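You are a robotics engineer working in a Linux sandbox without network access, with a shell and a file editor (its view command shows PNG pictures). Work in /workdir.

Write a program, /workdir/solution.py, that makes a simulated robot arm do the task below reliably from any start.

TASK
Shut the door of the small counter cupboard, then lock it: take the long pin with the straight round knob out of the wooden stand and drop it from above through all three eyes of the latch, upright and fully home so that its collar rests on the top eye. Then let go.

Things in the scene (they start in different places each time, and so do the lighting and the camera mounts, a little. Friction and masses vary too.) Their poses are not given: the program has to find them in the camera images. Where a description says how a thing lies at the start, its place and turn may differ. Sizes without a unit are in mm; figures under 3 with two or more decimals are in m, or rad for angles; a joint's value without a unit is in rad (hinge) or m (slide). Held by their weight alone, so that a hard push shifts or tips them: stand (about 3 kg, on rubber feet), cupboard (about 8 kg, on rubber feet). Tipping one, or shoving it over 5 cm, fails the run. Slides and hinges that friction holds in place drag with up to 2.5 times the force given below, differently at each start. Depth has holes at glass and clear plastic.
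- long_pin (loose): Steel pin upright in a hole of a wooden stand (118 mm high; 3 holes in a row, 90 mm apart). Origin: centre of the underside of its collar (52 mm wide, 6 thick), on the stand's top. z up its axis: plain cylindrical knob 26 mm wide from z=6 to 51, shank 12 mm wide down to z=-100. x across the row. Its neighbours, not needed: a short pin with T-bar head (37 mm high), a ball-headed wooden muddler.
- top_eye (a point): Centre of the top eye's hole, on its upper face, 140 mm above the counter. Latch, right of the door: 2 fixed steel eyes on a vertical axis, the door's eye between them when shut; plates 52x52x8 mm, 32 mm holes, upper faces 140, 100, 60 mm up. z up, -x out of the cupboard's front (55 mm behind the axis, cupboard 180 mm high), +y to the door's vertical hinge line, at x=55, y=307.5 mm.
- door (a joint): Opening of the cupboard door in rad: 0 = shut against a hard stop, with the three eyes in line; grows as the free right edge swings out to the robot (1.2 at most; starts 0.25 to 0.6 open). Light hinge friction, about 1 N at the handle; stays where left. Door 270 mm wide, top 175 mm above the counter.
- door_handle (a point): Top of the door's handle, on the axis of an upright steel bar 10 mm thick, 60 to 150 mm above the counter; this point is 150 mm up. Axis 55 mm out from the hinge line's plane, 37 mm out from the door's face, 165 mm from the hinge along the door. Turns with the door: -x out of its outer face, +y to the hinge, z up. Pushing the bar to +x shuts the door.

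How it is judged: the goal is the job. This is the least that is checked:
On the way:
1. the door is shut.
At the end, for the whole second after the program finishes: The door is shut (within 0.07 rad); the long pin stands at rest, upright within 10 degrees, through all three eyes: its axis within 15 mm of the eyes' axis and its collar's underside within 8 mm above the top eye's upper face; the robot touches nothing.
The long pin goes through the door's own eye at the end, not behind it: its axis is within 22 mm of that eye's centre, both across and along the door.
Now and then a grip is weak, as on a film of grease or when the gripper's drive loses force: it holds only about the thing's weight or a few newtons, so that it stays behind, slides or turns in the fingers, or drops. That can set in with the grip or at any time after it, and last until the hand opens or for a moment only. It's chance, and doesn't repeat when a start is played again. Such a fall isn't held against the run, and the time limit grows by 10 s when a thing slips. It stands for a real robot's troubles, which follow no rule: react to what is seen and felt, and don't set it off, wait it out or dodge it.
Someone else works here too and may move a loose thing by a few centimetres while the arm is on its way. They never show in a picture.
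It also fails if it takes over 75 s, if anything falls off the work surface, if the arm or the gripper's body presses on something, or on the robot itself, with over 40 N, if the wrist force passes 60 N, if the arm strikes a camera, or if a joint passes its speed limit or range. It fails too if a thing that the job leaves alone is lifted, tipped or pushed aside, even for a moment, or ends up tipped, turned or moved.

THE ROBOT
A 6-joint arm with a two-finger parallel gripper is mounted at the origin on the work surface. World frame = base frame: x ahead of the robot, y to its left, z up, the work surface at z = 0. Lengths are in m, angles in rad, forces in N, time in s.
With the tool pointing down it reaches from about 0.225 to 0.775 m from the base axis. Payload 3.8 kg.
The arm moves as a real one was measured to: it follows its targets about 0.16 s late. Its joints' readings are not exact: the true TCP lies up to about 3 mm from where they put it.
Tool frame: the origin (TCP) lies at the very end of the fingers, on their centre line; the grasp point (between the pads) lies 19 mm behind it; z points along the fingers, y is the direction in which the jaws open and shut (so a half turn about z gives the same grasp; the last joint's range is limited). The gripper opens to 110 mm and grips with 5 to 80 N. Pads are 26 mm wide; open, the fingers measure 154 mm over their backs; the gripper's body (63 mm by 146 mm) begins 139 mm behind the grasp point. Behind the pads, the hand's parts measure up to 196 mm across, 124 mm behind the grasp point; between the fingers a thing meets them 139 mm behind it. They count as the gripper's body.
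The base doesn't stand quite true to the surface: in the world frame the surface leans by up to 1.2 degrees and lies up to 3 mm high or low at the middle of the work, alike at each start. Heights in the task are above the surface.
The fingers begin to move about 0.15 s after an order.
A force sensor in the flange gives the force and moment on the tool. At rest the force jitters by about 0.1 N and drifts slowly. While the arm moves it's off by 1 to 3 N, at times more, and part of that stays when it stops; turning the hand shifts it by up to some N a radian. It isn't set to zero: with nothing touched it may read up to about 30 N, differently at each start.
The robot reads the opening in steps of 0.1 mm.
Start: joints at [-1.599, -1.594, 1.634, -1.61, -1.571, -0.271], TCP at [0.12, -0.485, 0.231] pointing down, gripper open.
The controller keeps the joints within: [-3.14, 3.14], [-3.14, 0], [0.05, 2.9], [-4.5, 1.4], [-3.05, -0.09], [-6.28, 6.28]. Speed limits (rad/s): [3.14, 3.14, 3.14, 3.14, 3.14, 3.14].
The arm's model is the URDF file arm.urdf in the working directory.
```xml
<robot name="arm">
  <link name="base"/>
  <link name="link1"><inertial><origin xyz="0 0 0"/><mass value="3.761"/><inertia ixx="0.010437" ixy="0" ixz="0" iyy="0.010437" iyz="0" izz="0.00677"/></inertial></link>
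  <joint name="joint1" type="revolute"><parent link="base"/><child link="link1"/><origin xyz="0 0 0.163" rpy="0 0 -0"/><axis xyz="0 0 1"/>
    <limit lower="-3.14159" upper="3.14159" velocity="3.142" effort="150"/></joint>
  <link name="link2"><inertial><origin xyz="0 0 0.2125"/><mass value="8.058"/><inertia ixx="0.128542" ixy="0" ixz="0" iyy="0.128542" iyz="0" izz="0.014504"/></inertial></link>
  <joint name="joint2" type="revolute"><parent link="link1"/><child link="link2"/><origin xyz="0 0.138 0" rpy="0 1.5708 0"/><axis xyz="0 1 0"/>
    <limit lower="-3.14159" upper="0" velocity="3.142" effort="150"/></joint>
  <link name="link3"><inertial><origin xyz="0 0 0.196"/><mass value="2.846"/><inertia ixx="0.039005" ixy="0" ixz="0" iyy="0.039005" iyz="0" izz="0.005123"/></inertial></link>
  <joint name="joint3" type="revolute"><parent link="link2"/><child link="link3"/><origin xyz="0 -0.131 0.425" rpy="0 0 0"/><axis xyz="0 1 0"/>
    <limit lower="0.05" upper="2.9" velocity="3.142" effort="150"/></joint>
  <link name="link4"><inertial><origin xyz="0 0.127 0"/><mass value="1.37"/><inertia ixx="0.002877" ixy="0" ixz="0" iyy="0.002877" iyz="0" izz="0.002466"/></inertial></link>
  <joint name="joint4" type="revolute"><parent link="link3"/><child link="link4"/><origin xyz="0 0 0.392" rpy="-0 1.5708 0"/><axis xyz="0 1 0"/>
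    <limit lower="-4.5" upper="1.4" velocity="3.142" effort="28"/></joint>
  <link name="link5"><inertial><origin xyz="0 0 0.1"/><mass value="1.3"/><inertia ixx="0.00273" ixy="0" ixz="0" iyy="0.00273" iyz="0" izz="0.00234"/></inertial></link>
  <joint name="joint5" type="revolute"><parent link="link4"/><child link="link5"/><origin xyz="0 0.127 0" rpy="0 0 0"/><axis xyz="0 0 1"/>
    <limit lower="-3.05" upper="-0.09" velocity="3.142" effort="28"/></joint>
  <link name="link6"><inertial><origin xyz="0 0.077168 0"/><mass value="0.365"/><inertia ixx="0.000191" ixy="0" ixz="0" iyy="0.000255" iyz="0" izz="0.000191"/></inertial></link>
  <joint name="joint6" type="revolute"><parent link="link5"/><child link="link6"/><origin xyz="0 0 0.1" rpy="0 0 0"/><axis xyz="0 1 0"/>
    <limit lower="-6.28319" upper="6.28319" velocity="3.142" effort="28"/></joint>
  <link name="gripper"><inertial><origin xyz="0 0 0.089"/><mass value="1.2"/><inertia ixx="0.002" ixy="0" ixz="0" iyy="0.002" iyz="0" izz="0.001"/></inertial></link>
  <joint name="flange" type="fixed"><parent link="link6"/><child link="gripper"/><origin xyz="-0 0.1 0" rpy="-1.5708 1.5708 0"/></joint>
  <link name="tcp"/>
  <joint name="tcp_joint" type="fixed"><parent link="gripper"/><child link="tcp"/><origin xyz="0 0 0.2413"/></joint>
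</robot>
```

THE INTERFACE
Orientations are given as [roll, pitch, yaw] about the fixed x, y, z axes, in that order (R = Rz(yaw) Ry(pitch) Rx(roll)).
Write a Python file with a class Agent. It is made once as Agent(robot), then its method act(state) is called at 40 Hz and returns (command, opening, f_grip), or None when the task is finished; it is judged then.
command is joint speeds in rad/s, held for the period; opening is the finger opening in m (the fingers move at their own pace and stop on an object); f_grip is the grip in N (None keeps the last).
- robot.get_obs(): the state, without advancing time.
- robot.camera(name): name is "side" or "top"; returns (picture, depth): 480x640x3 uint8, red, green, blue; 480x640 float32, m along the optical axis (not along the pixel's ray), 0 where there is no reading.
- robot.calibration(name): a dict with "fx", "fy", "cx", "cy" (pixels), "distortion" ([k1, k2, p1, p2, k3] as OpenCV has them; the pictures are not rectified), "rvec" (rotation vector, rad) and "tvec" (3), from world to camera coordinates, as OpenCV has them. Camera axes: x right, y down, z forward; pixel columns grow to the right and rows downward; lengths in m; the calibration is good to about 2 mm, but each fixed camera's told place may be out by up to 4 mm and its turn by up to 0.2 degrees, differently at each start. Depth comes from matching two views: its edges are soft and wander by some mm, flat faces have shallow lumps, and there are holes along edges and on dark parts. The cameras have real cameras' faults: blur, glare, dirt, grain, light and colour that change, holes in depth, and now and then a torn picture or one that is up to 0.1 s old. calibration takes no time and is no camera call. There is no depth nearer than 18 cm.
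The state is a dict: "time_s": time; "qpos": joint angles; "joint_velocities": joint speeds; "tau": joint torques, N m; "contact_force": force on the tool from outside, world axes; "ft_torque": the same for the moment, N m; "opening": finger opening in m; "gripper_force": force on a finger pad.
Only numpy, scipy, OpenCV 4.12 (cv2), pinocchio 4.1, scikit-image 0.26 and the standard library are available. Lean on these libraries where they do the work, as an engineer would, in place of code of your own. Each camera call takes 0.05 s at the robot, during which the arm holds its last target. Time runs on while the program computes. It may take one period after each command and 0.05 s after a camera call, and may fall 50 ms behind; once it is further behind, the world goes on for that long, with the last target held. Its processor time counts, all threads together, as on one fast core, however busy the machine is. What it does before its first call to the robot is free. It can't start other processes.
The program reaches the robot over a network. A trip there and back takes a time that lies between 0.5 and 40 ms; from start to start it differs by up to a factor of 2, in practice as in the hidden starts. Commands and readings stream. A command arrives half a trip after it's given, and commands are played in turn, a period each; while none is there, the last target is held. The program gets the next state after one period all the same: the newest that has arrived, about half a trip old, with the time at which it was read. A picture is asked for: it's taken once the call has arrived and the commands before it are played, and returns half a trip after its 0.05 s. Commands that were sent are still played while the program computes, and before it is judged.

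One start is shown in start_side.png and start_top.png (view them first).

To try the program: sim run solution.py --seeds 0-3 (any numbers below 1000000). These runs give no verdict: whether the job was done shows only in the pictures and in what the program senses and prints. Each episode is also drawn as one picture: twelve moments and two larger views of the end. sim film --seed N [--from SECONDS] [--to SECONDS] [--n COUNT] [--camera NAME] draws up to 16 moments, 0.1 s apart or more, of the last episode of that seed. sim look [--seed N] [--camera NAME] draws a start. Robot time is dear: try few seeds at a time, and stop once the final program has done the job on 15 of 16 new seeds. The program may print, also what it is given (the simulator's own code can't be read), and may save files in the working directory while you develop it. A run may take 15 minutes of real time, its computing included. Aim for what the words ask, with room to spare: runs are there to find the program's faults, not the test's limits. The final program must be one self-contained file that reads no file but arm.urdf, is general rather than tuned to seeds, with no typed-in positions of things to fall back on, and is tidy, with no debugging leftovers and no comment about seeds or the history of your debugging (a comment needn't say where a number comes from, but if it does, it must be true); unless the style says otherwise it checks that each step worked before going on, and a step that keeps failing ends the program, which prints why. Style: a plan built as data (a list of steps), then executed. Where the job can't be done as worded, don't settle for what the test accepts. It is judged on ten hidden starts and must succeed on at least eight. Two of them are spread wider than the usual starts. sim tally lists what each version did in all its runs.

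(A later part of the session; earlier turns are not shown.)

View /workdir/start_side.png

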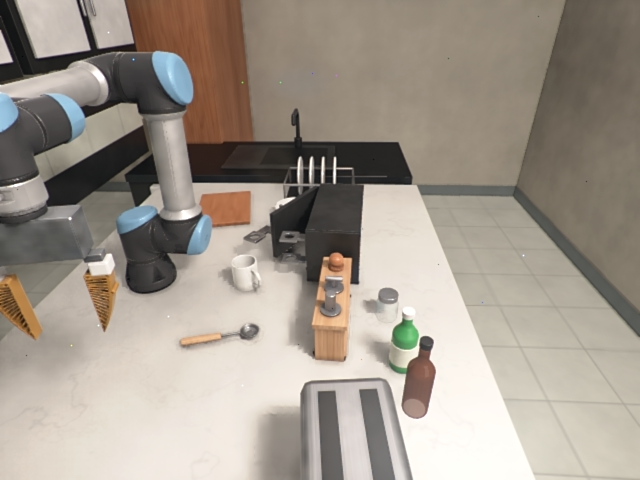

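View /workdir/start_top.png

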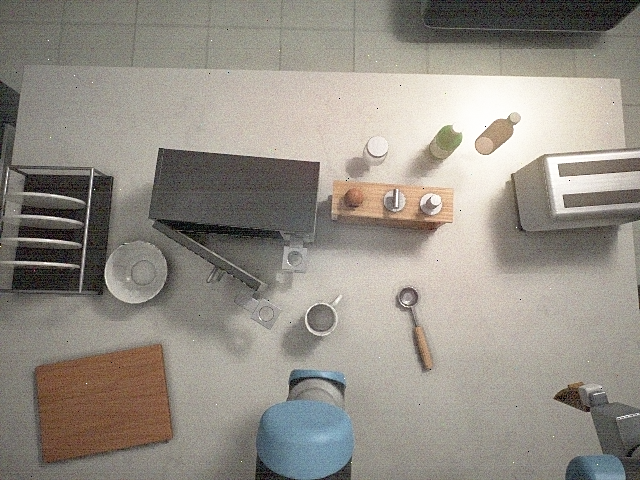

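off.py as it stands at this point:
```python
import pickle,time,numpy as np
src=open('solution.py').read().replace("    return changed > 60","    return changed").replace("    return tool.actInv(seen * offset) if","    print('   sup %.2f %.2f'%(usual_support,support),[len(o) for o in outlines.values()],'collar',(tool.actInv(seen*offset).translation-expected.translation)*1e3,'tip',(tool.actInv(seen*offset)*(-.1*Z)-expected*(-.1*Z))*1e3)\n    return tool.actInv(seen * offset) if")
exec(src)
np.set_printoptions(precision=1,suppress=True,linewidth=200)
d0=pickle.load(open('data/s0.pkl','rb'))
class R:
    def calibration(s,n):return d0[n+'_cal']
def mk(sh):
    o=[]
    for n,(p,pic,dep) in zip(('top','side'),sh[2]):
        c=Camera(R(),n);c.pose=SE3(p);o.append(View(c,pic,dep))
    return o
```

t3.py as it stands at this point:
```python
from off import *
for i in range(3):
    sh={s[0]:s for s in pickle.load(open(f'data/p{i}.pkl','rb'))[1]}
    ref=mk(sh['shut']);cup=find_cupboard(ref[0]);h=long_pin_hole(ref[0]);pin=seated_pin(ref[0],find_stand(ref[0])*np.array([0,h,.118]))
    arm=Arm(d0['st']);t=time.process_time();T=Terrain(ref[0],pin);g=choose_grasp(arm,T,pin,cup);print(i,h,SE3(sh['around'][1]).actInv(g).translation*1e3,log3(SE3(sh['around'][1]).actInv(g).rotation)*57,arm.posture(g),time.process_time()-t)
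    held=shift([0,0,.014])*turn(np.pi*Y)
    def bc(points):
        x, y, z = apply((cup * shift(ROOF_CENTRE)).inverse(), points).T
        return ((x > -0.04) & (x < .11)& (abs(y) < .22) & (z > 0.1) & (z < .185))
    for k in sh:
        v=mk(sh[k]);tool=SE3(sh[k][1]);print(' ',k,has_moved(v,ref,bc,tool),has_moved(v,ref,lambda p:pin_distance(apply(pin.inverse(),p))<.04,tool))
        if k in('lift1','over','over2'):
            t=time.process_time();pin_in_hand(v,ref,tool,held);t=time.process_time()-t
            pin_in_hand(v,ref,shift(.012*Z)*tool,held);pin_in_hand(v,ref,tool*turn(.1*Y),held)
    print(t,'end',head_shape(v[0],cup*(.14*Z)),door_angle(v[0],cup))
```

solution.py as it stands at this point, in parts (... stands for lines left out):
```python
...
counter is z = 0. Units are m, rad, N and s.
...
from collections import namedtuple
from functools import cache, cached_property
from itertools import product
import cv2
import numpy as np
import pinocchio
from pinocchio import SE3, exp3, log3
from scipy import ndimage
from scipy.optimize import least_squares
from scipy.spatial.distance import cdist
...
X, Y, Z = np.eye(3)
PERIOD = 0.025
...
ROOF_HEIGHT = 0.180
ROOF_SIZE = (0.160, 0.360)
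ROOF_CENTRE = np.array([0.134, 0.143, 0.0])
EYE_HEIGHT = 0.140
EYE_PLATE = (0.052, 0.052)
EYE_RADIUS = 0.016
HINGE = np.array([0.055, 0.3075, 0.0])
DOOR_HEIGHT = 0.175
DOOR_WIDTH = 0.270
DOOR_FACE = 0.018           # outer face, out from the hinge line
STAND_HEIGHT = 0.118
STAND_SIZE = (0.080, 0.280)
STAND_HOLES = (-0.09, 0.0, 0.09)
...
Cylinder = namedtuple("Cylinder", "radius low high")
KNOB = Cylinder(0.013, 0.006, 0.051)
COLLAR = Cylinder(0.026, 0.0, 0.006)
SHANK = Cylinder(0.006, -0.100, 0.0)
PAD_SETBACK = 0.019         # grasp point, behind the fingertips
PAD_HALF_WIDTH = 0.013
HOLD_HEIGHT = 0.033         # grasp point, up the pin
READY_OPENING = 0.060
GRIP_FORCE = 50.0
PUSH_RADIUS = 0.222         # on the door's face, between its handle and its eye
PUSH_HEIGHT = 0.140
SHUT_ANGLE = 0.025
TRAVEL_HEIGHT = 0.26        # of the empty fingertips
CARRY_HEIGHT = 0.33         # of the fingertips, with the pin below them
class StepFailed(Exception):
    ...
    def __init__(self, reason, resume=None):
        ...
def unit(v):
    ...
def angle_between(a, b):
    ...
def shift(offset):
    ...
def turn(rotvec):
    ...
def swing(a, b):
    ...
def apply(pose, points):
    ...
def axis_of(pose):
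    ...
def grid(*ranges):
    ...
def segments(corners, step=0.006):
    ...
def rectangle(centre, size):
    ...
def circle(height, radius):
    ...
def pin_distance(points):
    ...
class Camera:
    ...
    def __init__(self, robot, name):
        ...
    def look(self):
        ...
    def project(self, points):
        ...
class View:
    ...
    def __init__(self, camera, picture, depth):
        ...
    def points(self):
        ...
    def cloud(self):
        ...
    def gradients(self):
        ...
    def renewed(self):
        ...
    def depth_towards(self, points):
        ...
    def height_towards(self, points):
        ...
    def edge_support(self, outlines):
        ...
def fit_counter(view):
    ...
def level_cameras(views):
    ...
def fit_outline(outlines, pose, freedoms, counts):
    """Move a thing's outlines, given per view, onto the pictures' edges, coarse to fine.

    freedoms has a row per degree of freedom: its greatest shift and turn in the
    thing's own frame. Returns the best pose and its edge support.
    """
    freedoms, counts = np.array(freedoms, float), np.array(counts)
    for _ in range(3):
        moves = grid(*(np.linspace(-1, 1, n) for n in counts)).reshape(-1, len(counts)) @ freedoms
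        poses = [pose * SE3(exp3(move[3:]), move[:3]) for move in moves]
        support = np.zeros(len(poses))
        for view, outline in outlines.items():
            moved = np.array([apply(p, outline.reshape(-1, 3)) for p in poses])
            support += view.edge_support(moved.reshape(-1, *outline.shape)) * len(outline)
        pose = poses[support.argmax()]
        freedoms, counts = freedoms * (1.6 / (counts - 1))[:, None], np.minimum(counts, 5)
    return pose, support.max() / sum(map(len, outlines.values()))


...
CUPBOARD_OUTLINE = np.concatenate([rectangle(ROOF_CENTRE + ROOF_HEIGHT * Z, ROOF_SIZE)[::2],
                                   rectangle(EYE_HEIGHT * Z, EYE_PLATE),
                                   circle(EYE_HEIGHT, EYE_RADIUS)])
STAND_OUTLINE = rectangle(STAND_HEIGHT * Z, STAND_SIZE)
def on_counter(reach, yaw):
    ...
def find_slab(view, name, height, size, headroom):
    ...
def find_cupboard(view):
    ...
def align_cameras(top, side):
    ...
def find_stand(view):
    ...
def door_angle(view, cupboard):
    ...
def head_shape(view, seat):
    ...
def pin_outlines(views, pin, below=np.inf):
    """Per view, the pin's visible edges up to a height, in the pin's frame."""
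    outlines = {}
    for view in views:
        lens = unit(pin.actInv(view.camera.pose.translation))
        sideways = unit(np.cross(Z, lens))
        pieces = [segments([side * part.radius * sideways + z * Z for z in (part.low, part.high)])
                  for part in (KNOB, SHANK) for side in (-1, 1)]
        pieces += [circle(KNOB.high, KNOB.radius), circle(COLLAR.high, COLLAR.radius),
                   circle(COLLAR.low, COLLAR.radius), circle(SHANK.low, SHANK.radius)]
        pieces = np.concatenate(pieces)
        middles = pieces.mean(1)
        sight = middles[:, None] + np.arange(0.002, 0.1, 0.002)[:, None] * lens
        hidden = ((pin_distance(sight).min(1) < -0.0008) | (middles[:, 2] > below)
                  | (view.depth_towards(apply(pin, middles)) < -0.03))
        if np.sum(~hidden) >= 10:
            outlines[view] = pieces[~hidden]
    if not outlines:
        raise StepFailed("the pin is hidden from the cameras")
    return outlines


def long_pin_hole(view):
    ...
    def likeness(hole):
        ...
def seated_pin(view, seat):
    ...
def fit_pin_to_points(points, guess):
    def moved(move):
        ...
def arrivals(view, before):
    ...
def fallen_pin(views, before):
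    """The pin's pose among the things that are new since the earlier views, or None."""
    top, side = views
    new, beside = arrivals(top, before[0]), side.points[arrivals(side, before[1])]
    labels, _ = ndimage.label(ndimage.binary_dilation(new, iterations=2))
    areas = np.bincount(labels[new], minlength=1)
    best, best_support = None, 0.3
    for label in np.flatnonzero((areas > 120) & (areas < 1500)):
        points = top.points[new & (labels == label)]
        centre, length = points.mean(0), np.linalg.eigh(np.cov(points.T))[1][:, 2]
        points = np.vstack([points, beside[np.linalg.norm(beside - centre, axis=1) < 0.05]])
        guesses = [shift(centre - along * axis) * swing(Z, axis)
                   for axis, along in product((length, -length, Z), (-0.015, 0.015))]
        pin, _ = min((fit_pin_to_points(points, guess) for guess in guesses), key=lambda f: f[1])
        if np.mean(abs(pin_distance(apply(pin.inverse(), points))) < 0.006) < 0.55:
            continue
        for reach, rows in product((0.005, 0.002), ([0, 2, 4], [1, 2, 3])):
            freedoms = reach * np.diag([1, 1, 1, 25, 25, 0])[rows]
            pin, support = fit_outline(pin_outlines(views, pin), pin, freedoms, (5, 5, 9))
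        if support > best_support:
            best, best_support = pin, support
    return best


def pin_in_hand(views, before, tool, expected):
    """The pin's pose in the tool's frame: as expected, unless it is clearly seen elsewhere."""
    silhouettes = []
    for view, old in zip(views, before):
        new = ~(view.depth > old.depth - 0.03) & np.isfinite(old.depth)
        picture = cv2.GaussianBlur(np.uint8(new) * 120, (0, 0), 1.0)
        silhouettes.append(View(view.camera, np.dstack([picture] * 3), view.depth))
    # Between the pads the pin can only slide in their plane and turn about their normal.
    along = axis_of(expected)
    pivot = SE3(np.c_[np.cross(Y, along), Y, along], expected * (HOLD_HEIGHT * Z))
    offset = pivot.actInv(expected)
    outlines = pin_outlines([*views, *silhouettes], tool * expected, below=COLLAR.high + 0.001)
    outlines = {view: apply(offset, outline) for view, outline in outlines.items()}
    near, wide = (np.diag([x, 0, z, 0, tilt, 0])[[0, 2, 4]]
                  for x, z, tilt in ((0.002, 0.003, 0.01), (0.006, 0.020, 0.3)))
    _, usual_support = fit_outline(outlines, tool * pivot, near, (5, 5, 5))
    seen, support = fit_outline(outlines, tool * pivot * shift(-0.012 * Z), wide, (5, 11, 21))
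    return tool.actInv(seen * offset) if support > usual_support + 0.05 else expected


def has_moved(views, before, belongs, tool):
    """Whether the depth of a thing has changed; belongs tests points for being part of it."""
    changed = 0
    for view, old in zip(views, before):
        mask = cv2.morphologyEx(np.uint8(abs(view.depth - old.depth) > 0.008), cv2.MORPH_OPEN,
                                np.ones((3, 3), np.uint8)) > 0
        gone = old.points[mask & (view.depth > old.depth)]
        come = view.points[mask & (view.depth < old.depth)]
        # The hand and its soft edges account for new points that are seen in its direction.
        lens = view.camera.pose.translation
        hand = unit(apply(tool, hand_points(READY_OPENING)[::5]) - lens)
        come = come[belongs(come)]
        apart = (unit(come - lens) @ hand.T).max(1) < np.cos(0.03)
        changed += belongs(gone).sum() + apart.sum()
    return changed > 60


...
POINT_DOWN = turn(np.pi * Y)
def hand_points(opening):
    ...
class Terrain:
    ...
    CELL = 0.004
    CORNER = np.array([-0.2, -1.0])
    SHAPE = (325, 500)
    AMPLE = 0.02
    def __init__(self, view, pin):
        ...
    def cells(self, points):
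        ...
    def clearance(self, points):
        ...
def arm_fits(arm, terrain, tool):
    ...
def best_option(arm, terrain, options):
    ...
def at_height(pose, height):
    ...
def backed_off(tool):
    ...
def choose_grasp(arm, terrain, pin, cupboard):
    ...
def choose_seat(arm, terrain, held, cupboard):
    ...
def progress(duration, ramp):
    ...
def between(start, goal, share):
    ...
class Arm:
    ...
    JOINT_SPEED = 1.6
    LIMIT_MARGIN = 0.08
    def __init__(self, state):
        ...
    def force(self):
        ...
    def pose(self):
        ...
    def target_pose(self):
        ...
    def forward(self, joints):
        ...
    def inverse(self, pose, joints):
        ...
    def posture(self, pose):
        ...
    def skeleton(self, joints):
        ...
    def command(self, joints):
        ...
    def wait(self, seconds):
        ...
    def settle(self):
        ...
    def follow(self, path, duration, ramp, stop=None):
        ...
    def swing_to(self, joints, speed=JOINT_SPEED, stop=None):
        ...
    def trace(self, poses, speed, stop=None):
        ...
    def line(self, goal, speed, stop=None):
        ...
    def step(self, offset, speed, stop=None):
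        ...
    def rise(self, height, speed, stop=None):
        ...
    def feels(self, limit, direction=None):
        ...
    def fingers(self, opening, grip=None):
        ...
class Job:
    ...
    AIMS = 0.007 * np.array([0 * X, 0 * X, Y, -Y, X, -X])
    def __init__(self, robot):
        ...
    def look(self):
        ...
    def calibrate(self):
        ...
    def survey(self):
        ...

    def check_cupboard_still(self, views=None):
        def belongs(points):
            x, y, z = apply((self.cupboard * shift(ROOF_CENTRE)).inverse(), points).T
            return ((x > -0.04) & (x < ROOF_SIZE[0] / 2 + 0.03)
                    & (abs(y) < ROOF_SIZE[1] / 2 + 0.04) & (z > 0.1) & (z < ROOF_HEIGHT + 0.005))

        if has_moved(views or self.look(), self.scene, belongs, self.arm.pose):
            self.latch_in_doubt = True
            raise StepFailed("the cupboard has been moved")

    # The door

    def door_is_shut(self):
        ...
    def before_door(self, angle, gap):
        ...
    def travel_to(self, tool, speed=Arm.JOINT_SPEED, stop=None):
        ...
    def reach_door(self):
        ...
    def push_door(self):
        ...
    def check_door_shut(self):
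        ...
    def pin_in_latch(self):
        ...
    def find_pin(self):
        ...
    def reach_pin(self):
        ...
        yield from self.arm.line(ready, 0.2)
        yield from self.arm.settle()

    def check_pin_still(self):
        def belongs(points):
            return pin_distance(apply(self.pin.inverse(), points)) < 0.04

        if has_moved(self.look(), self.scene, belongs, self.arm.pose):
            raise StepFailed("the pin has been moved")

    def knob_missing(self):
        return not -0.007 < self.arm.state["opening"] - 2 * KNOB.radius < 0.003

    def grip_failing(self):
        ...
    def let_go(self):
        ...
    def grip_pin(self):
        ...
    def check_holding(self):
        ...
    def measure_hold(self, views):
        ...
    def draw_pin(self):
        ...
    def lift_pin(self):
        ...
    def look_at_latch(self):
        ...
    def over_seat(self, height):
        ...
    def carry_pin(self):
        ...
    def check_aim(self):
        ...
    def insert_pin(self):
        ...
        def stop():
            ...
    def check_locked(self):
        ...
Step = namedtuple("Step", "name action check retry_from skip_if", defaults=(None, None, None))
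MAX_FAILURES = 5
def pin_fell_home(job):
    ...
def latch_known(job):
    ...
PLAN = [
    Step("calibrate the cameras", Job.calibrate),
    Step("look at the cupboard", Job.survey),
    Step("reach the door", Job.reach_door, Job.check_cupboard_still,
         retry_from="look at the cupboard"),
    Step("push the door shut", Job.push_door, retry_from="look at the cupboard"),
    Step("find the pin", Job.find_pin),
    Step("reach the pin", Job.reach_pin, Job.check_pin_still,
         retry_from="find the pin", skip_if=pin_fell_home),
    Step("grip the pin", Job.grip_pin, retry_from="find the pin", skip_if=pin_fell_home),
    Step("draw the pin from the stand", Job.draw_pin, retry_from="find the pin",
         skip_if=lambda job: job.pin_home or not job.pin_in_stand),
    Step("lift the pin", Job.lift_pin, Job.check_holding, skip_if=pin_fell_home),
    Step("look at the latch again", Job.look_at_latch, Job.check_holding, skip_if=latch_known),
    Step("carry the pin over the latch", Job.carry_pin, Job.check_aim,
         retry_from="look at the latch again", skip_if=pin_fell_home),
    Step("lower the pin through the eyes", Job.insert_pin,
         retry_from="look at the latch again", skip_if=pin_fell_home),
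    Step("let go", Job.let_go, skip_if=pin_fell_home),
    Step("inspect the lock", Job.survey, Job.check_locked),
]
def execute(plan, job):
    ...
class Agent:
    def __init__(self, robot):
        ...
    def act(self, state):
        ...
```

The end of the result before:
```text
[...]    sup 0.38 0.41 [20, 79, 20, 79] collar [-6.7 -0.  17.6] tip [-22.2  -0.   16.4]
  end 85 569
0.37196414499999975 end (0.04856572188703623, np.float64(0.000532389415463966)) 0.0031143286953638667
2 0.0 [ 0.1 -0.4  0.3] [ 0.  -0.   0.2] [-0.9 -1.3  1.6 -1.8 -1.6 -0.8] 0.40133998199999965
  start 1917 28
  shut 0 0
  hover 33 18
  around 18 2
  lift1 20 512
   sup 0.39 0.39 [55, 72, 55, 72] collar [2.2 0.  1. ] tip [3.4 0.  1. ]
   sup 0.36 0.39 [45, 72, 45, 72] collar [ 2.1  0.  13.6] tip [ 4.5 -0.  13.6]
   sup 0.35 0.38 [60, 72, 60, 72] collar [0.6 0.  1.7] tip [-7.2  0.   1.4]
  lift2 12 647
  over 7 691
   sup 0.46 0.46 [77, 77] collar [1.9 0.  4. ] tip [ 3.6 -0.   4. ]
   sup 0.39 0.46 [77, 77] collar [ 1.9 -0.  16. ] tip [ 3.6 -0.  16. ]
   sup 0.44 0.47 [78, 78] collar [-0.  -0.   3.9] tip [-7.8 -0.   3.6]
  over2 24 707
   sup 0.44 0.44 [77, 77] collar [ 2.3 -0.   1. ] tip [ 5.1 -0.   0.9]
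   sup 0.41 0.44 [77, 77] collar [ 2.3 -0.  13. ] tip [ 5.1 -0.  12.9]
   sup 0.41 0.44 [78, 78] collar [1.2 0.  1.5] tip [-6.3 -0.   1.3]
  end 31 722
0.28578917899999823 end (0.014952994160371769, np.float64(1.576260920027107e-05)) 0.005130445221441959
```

```bash
cd /workdir; cat > t4.py <<'E'
from off import *
cols=[]
for i in range(3):
    sh={s[0]:s for s in pickle.load(open(f'data/p{i}.pkl','rb'))[1]};ref=mk(sh['shut']);held=shift([0,0,.014])*turn(np.pi*Y)
    for k in('lift1','over','over2'):
        v=mk(sh[k])[1];pin=SE3(sh[k][1])*held;u=v.camera.project(pin.translation[None])[0].astype(int)
        new = ~(v.depth > ref[1].depth - 0.03) & np.isfinite(ref[1].depth)
        dd=cv2.applyColorMap(np.nan_to_num((v.depth-v.camera.pose.actInv(pin.translation)[2])*1000+80).clip(0,255).astype('u1'),20);dd[~new]//=3
        c=[]
        for im in(v.picture[...,::-1],dd):
            im=cv2.resize(im,None,fx=6,fy=6,interpolation=2 if im is not dd else 0)
            for p in v.camera.project(apply(pin,pin_outlines([v],pin,.007)[v].mean(1))):cv2.circle(im,tuple((p*6+3).astype(int)),1,(0,0,255),-1)
            c.append(im[(u[1]-30)*6:(u[1]+55)*6,(u[0]-17)*6:(u[0]+17)*6])
        cols.append(np.vstack(c))
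cv2.imwrite('pics/o.png',np.hstack(cols))
E
python3 t4.py
```

View /workdir/pics/o.png

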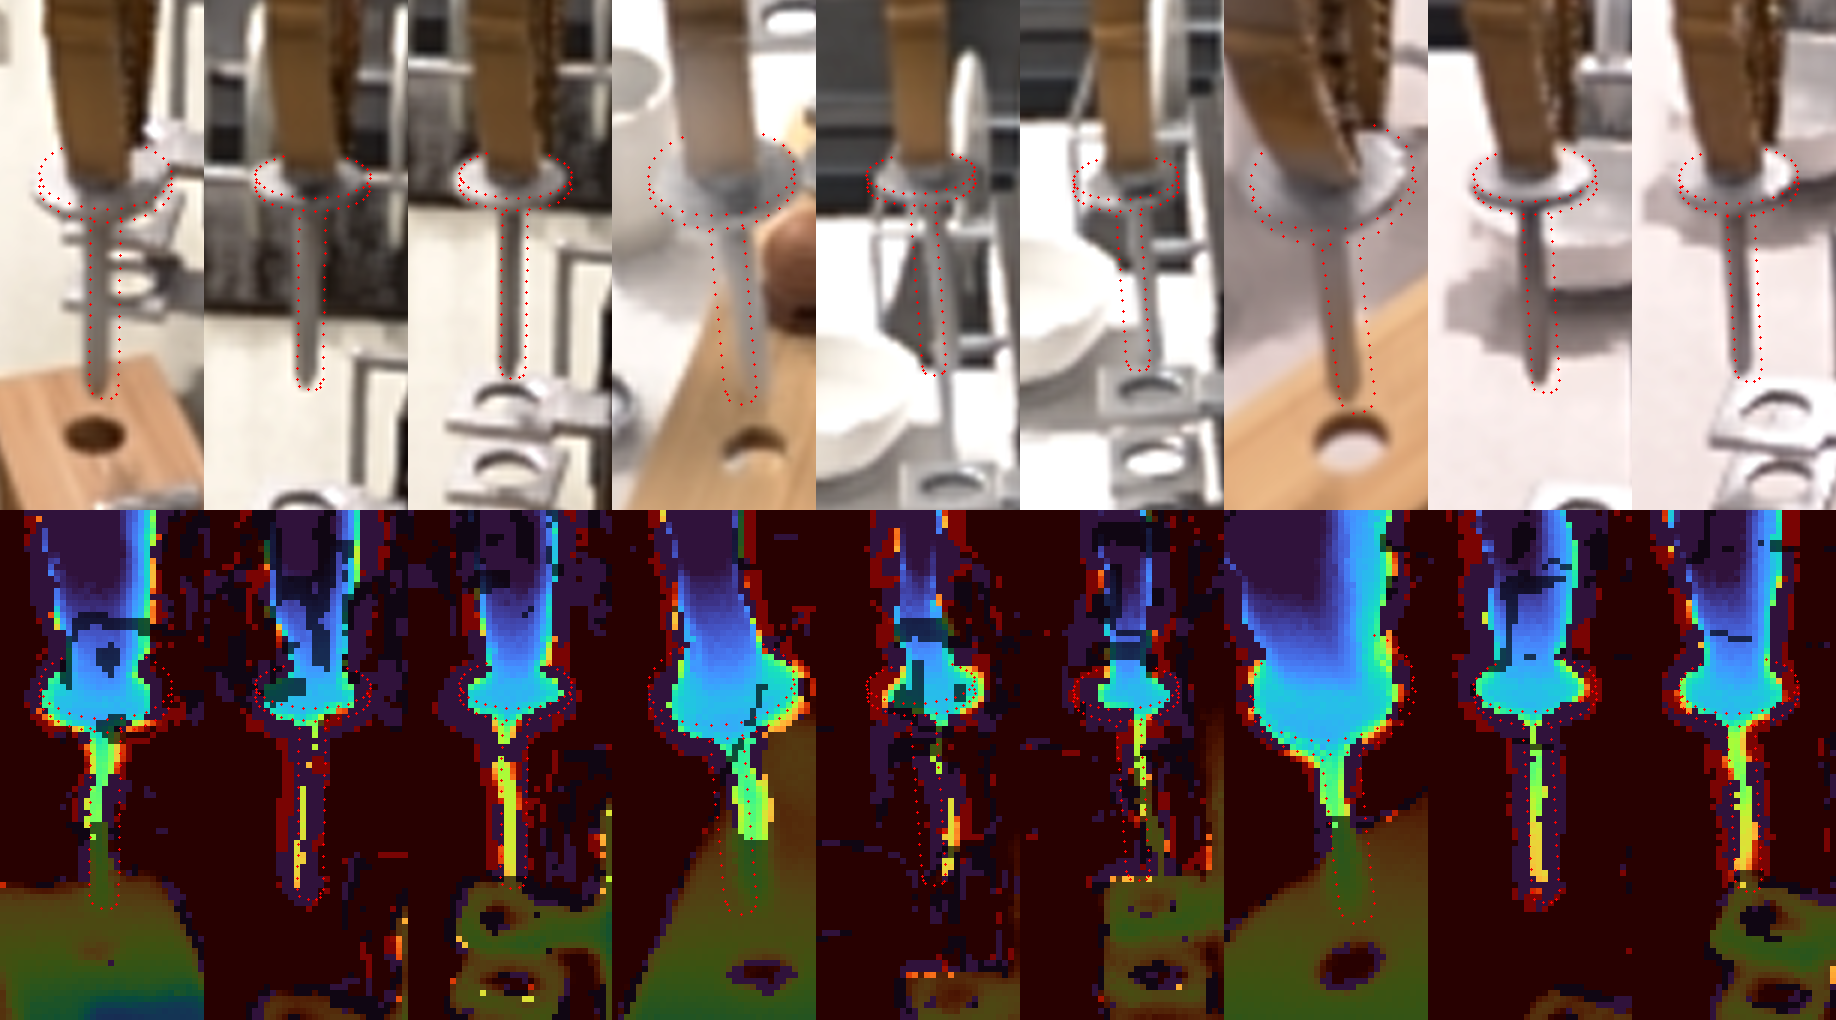

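```bash
cd /workdir; python3 - <<'E'
s=open('src/b.py').read()
a=s.index("def pin_in_hand");b=s.index("def has_moved")
s=s[:a]+'''def collar_slide(views, tool, held):
    """How far the collar is seen to have slid away from the fingers, along the pin."""
    points = np.vstack([view.points[view.depth > 0] for view in views]) - tool.translation
    points = points[np.einsum("ij,ij->i", points, points) < 0.08 ** 2] @ tool.rotation
    past_fingers = (points[:, 2] > 0.003) | (abs(points[:, 0]) > PAD_HALF_WIDTH + 0.005)
    x, y, z = apply(held.inverse(), points[past_fingers]).T
    ring = z[(np.hypot(x, y) > KNOB.radius + 0.004) & (np.hypot(x, y) < COLLAR.radius + 0.002)]
    return COLLAR.high / 2 - np.median(ring) if len(ring) >= 12 else 0.0


def pin_in_hand(views, before, tool, held):
    """The pin's pose in the tool's frame: as held, unless it is clearly seen elsewhere."""
    slide = collar_slide(views, tool, held)
    if slide > 0.007:
        held = held * shift(-slide * Z)
    changes = [View(view.camera, view.picture - old.picture.astype(np.float32), view.depth)
               for view, old in zip(views, before)]
    # Between the pads the pin can only slide in their plane and turn about their normal.
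    pivot = shift(HOLD_HEIGHT * Z)
    outlines = pin_outlines([*views, *changes], tool * held, below=COLLAR.high + 0.001)
    outlines = {view: outline - pivot.translation for view, outline in outlines.items()}
    near, wide = (np.diag([x, 0, 0.004, 0, tilt, 0])[[0, 2, 4]]
                  for x, tilt in ((0.0015, 0.005), (0.005, 0.3)))
    _, usual_support = fit_outline(outlines, tool * held * pivot, near, (5, 5, 5))
    seen, support = fit_outline(outlines, tool * held * pivot, wide, (5, 5, 25))
    return tool.actInv(seen * pivot.inverse()) if support > usual_support + 0.04 else held


'''+s[b:]
s=s.replace("def has_moved(","def changed_pixels(").replace("Whether the depth of a thing has changed;","How many of a thing's pixels changed depth;").replace("return changed > 60","return changed")
s=s.replace('''    if not outlines:
        raise StepFailed("the pin is hidden from the cameras")
''','')
open('src/b.py','w').write(s)
s=open('src/a.py').read()
s=s.replace("    freedoms, counts = np.array(freedoms, float)","    if not outlines:\n        return pose, 0.0\n    freedoms, counts = np.array(freedoms, float)")
open('src/a.py','w').write(s)
s=open('src/d.py').read()
s=s.replace("has_moved(views or self.look(), self.scene, belongs, self.arm.pose)","changed_pixels(views or self.look(), self.scene, belongs, self.arm.pose) > 350").replace("has_moved(self.look(), self.scene, belongs, self.arm.pose)","changed_pixels(self.look(), self.scene, belongs, self.arm.pose) > 80")
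open('src/d.py','w').write(s)
s=open('off.py').read().split('\n')
s[1]='''from dev_patch import patch;src=patch(open('solution.py').read())'''
open('off.py','w').write('\n'.join(s))
E
cat > dev_patch.py <<'E'
def patch(s):
    s=s.replace("    return tool.actInv(seen * pivot","    _s=tool.actInv(seen*pivot.inverse());print('   slide %.1f sup %.2f %.2f'%(slide*1e3,usual_support,support),'collar',((_s.translation-held.translation)*1e3).round(1),'tip',((_s*(-.1*Z)-held*(-.1*Z))*1e3).round(1))\n    return tool.actInv(seen * pivot")
    s=s.replace("    return changed\n","    print('   changed',changed)\n    return changed\n")
    s=s.replace("        if np.mean(abs(pin_dist","        print('   blob',areas[label],np.mean(abs(pin_distance(apply(pin.inverse(), points))) < 0.006).round(2),(pin.translation*1e3).round(1),(axis_of(pin)*100).round())\n        if np.mean(abs(pin_dist")
    s=s.replace("        if support > best_support","        print('   edges',round(support,2),(pin.translation*1e3).round(1),(axis_of(pin)*100).round())\n        if support > best_support")
    return s
E
cat src/{a,b,c,d}.py > solution.py; sed -i "s/;print(' ',k,has_moved.*//" t3.py; python3 t3.py
```

```text
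0 0.09 [-0.4 -0.3  0.3] [ 0. -0.  0.] [-0.5 -1.4  1.7 -1.9 -1.6 -0.4] 0.40347111999999985
   slide -1.6 sup 0.52 0.53 collar [ 3.1 -0.   2.5] tip [ 3.7 -0.   2.5]
   slide 9.1 sup 0.52 0.53 collar [ 2.8 -0.   5.3] tip [ 3.8 -0.   5.3]
   slide -0.3 sup 0.44 0.52 collar [1.5 0.  2.6] tip [-7.7 -0.   2.2]
   slide 1.5 sup 0.50 0.51 collar [ 3.3 -0.  -0.5] tip [ 1.5 -0.  -0.5]
   slide 12.0 sup 0.50 0.51 collar [ 3.2 -0.  -0.5] tip [ 1.2 -0.  -0.5]
   slide 1.1 sup 0.41 0.51 collar [ 1.6  0.  -0.2] tip [-10.3   0.   -0.9]
   slide 1.4 sup 0.68 0.68 collar [ 3.2 -0.   2.5] tip [ 2.8 -0.   2.5]
   slide 10.5 sup 0.68 0.68 collar [ 3.2 -0.   4. ] tip [ 2.2 -0.   4. ]
   slide 0.3 sup 0.56 0.68 collar [ 1.4 -0.   2.6] tip [-9.2 -0.   2. ]
0.132102379 end (0.05287970853071344, np.float64(0.0008061162295971261)) 0.004581690028364081
1 -0.09 [ 0.1 -0.6  0.3] [ 0.  -0.   0.1] [-0.8 -1.4  1.7 -1.9 -1.6 -0.9] 0.43106828799999963
   slide 1.5 sup 0.37 0.39 collar [-2.4  0.   1.6] tip [-8.5 -0.   1.4]
   slide 11.7 sup 0.37 0.39 collar [-2.4  0.   2.2] tip [-8.5 -0.   2. ]
   slide -0.1 sup 0.34 0.38 collar [-3.8  0.   1.7] tip [-19.9   0.    0.4]
   slide 1.7 sup 0.43 0.46 collar [-2.9 -0.  -0.9] tip [-8.8 -0.  -1.1]
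   slide 9.9 sup 0.43 0.46 collar [-2.9 -0.   1.1] tip [-8.8 -0.   0.9]
   slide -2.1 sup 0.39 0.47 collar [-3.2  0.  -0.5] tip [-19.2  -0.   -1.8]
   slide 2.5 sup 0.36 0.42 collar [-5.4  0.   2.8] tip [-10.7  -0.    2.7]
   slide 11.1 sup 0.36 0.42 collar [-5.3  0.   3.6] tip [-10.8  -0.    3.4]
   slide -1.2 sup 0.31 0.42 collar [-6.3 -0.   2.1] tip [-22.4  -0.    0.8]
0.17406565900000004 end (0.04856572188703623, np.float64(0.000532389415463966)) 0.0031143286953638667
2 0.0 [ 0.1 -0.4  0.3] [ 0.  -0.   0.2] [-0.9 -1.3  1.6 -1.8 -1.6 -0.8] 0.38247409000000054
   slide -0.3 sup 0.41 0.41 collar [ 2.5  0.  -0.8] tip [ 2.5 -0.  -0.8]
   slide 10.3 sup 0.41 0.41 collar [2.5 0.  1.1] tip [ 2.5 -0.   1.1]
   slide -1.0 sup 0.35 0.41 collar [ 1.1  0.  -0.6] tip [-7.9  0.  -1. ]
   slide -0.5 sup 0.57 0.57 collar [ 2.3  0.  -1.2] tip [ 3.5 -0.  -1.2]
   slide 10.1 sup 0.57 0.57 collar [2.3 0.  0.5] tip [ 3.5 -0.   0.5]
   slide -0.0 sup 0.47 0.57 collar [ 1.4 -0.  -1. ] tip [-8.  -0.  -1.4]
   slide 1.5 sup 0.57 0.57 collar [ 1.8  0.  -3.1] tip [ 3.8 -0.  -3.1]
   slide 10.9 sup 0.57 0.57 collar [ 1.9 -0.  -1.9] tip [ 4.3 -0.  -2. ]
   slide 2.2 sup 0.49 0.56 collar [ 1.  -0.  -2.5] tip [-7.6 -0.  -2.9]
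0.16083044199999996 end (0.014952994160371769, np.float64(1.576260920027107e-05)) 0.005130445221441959
```

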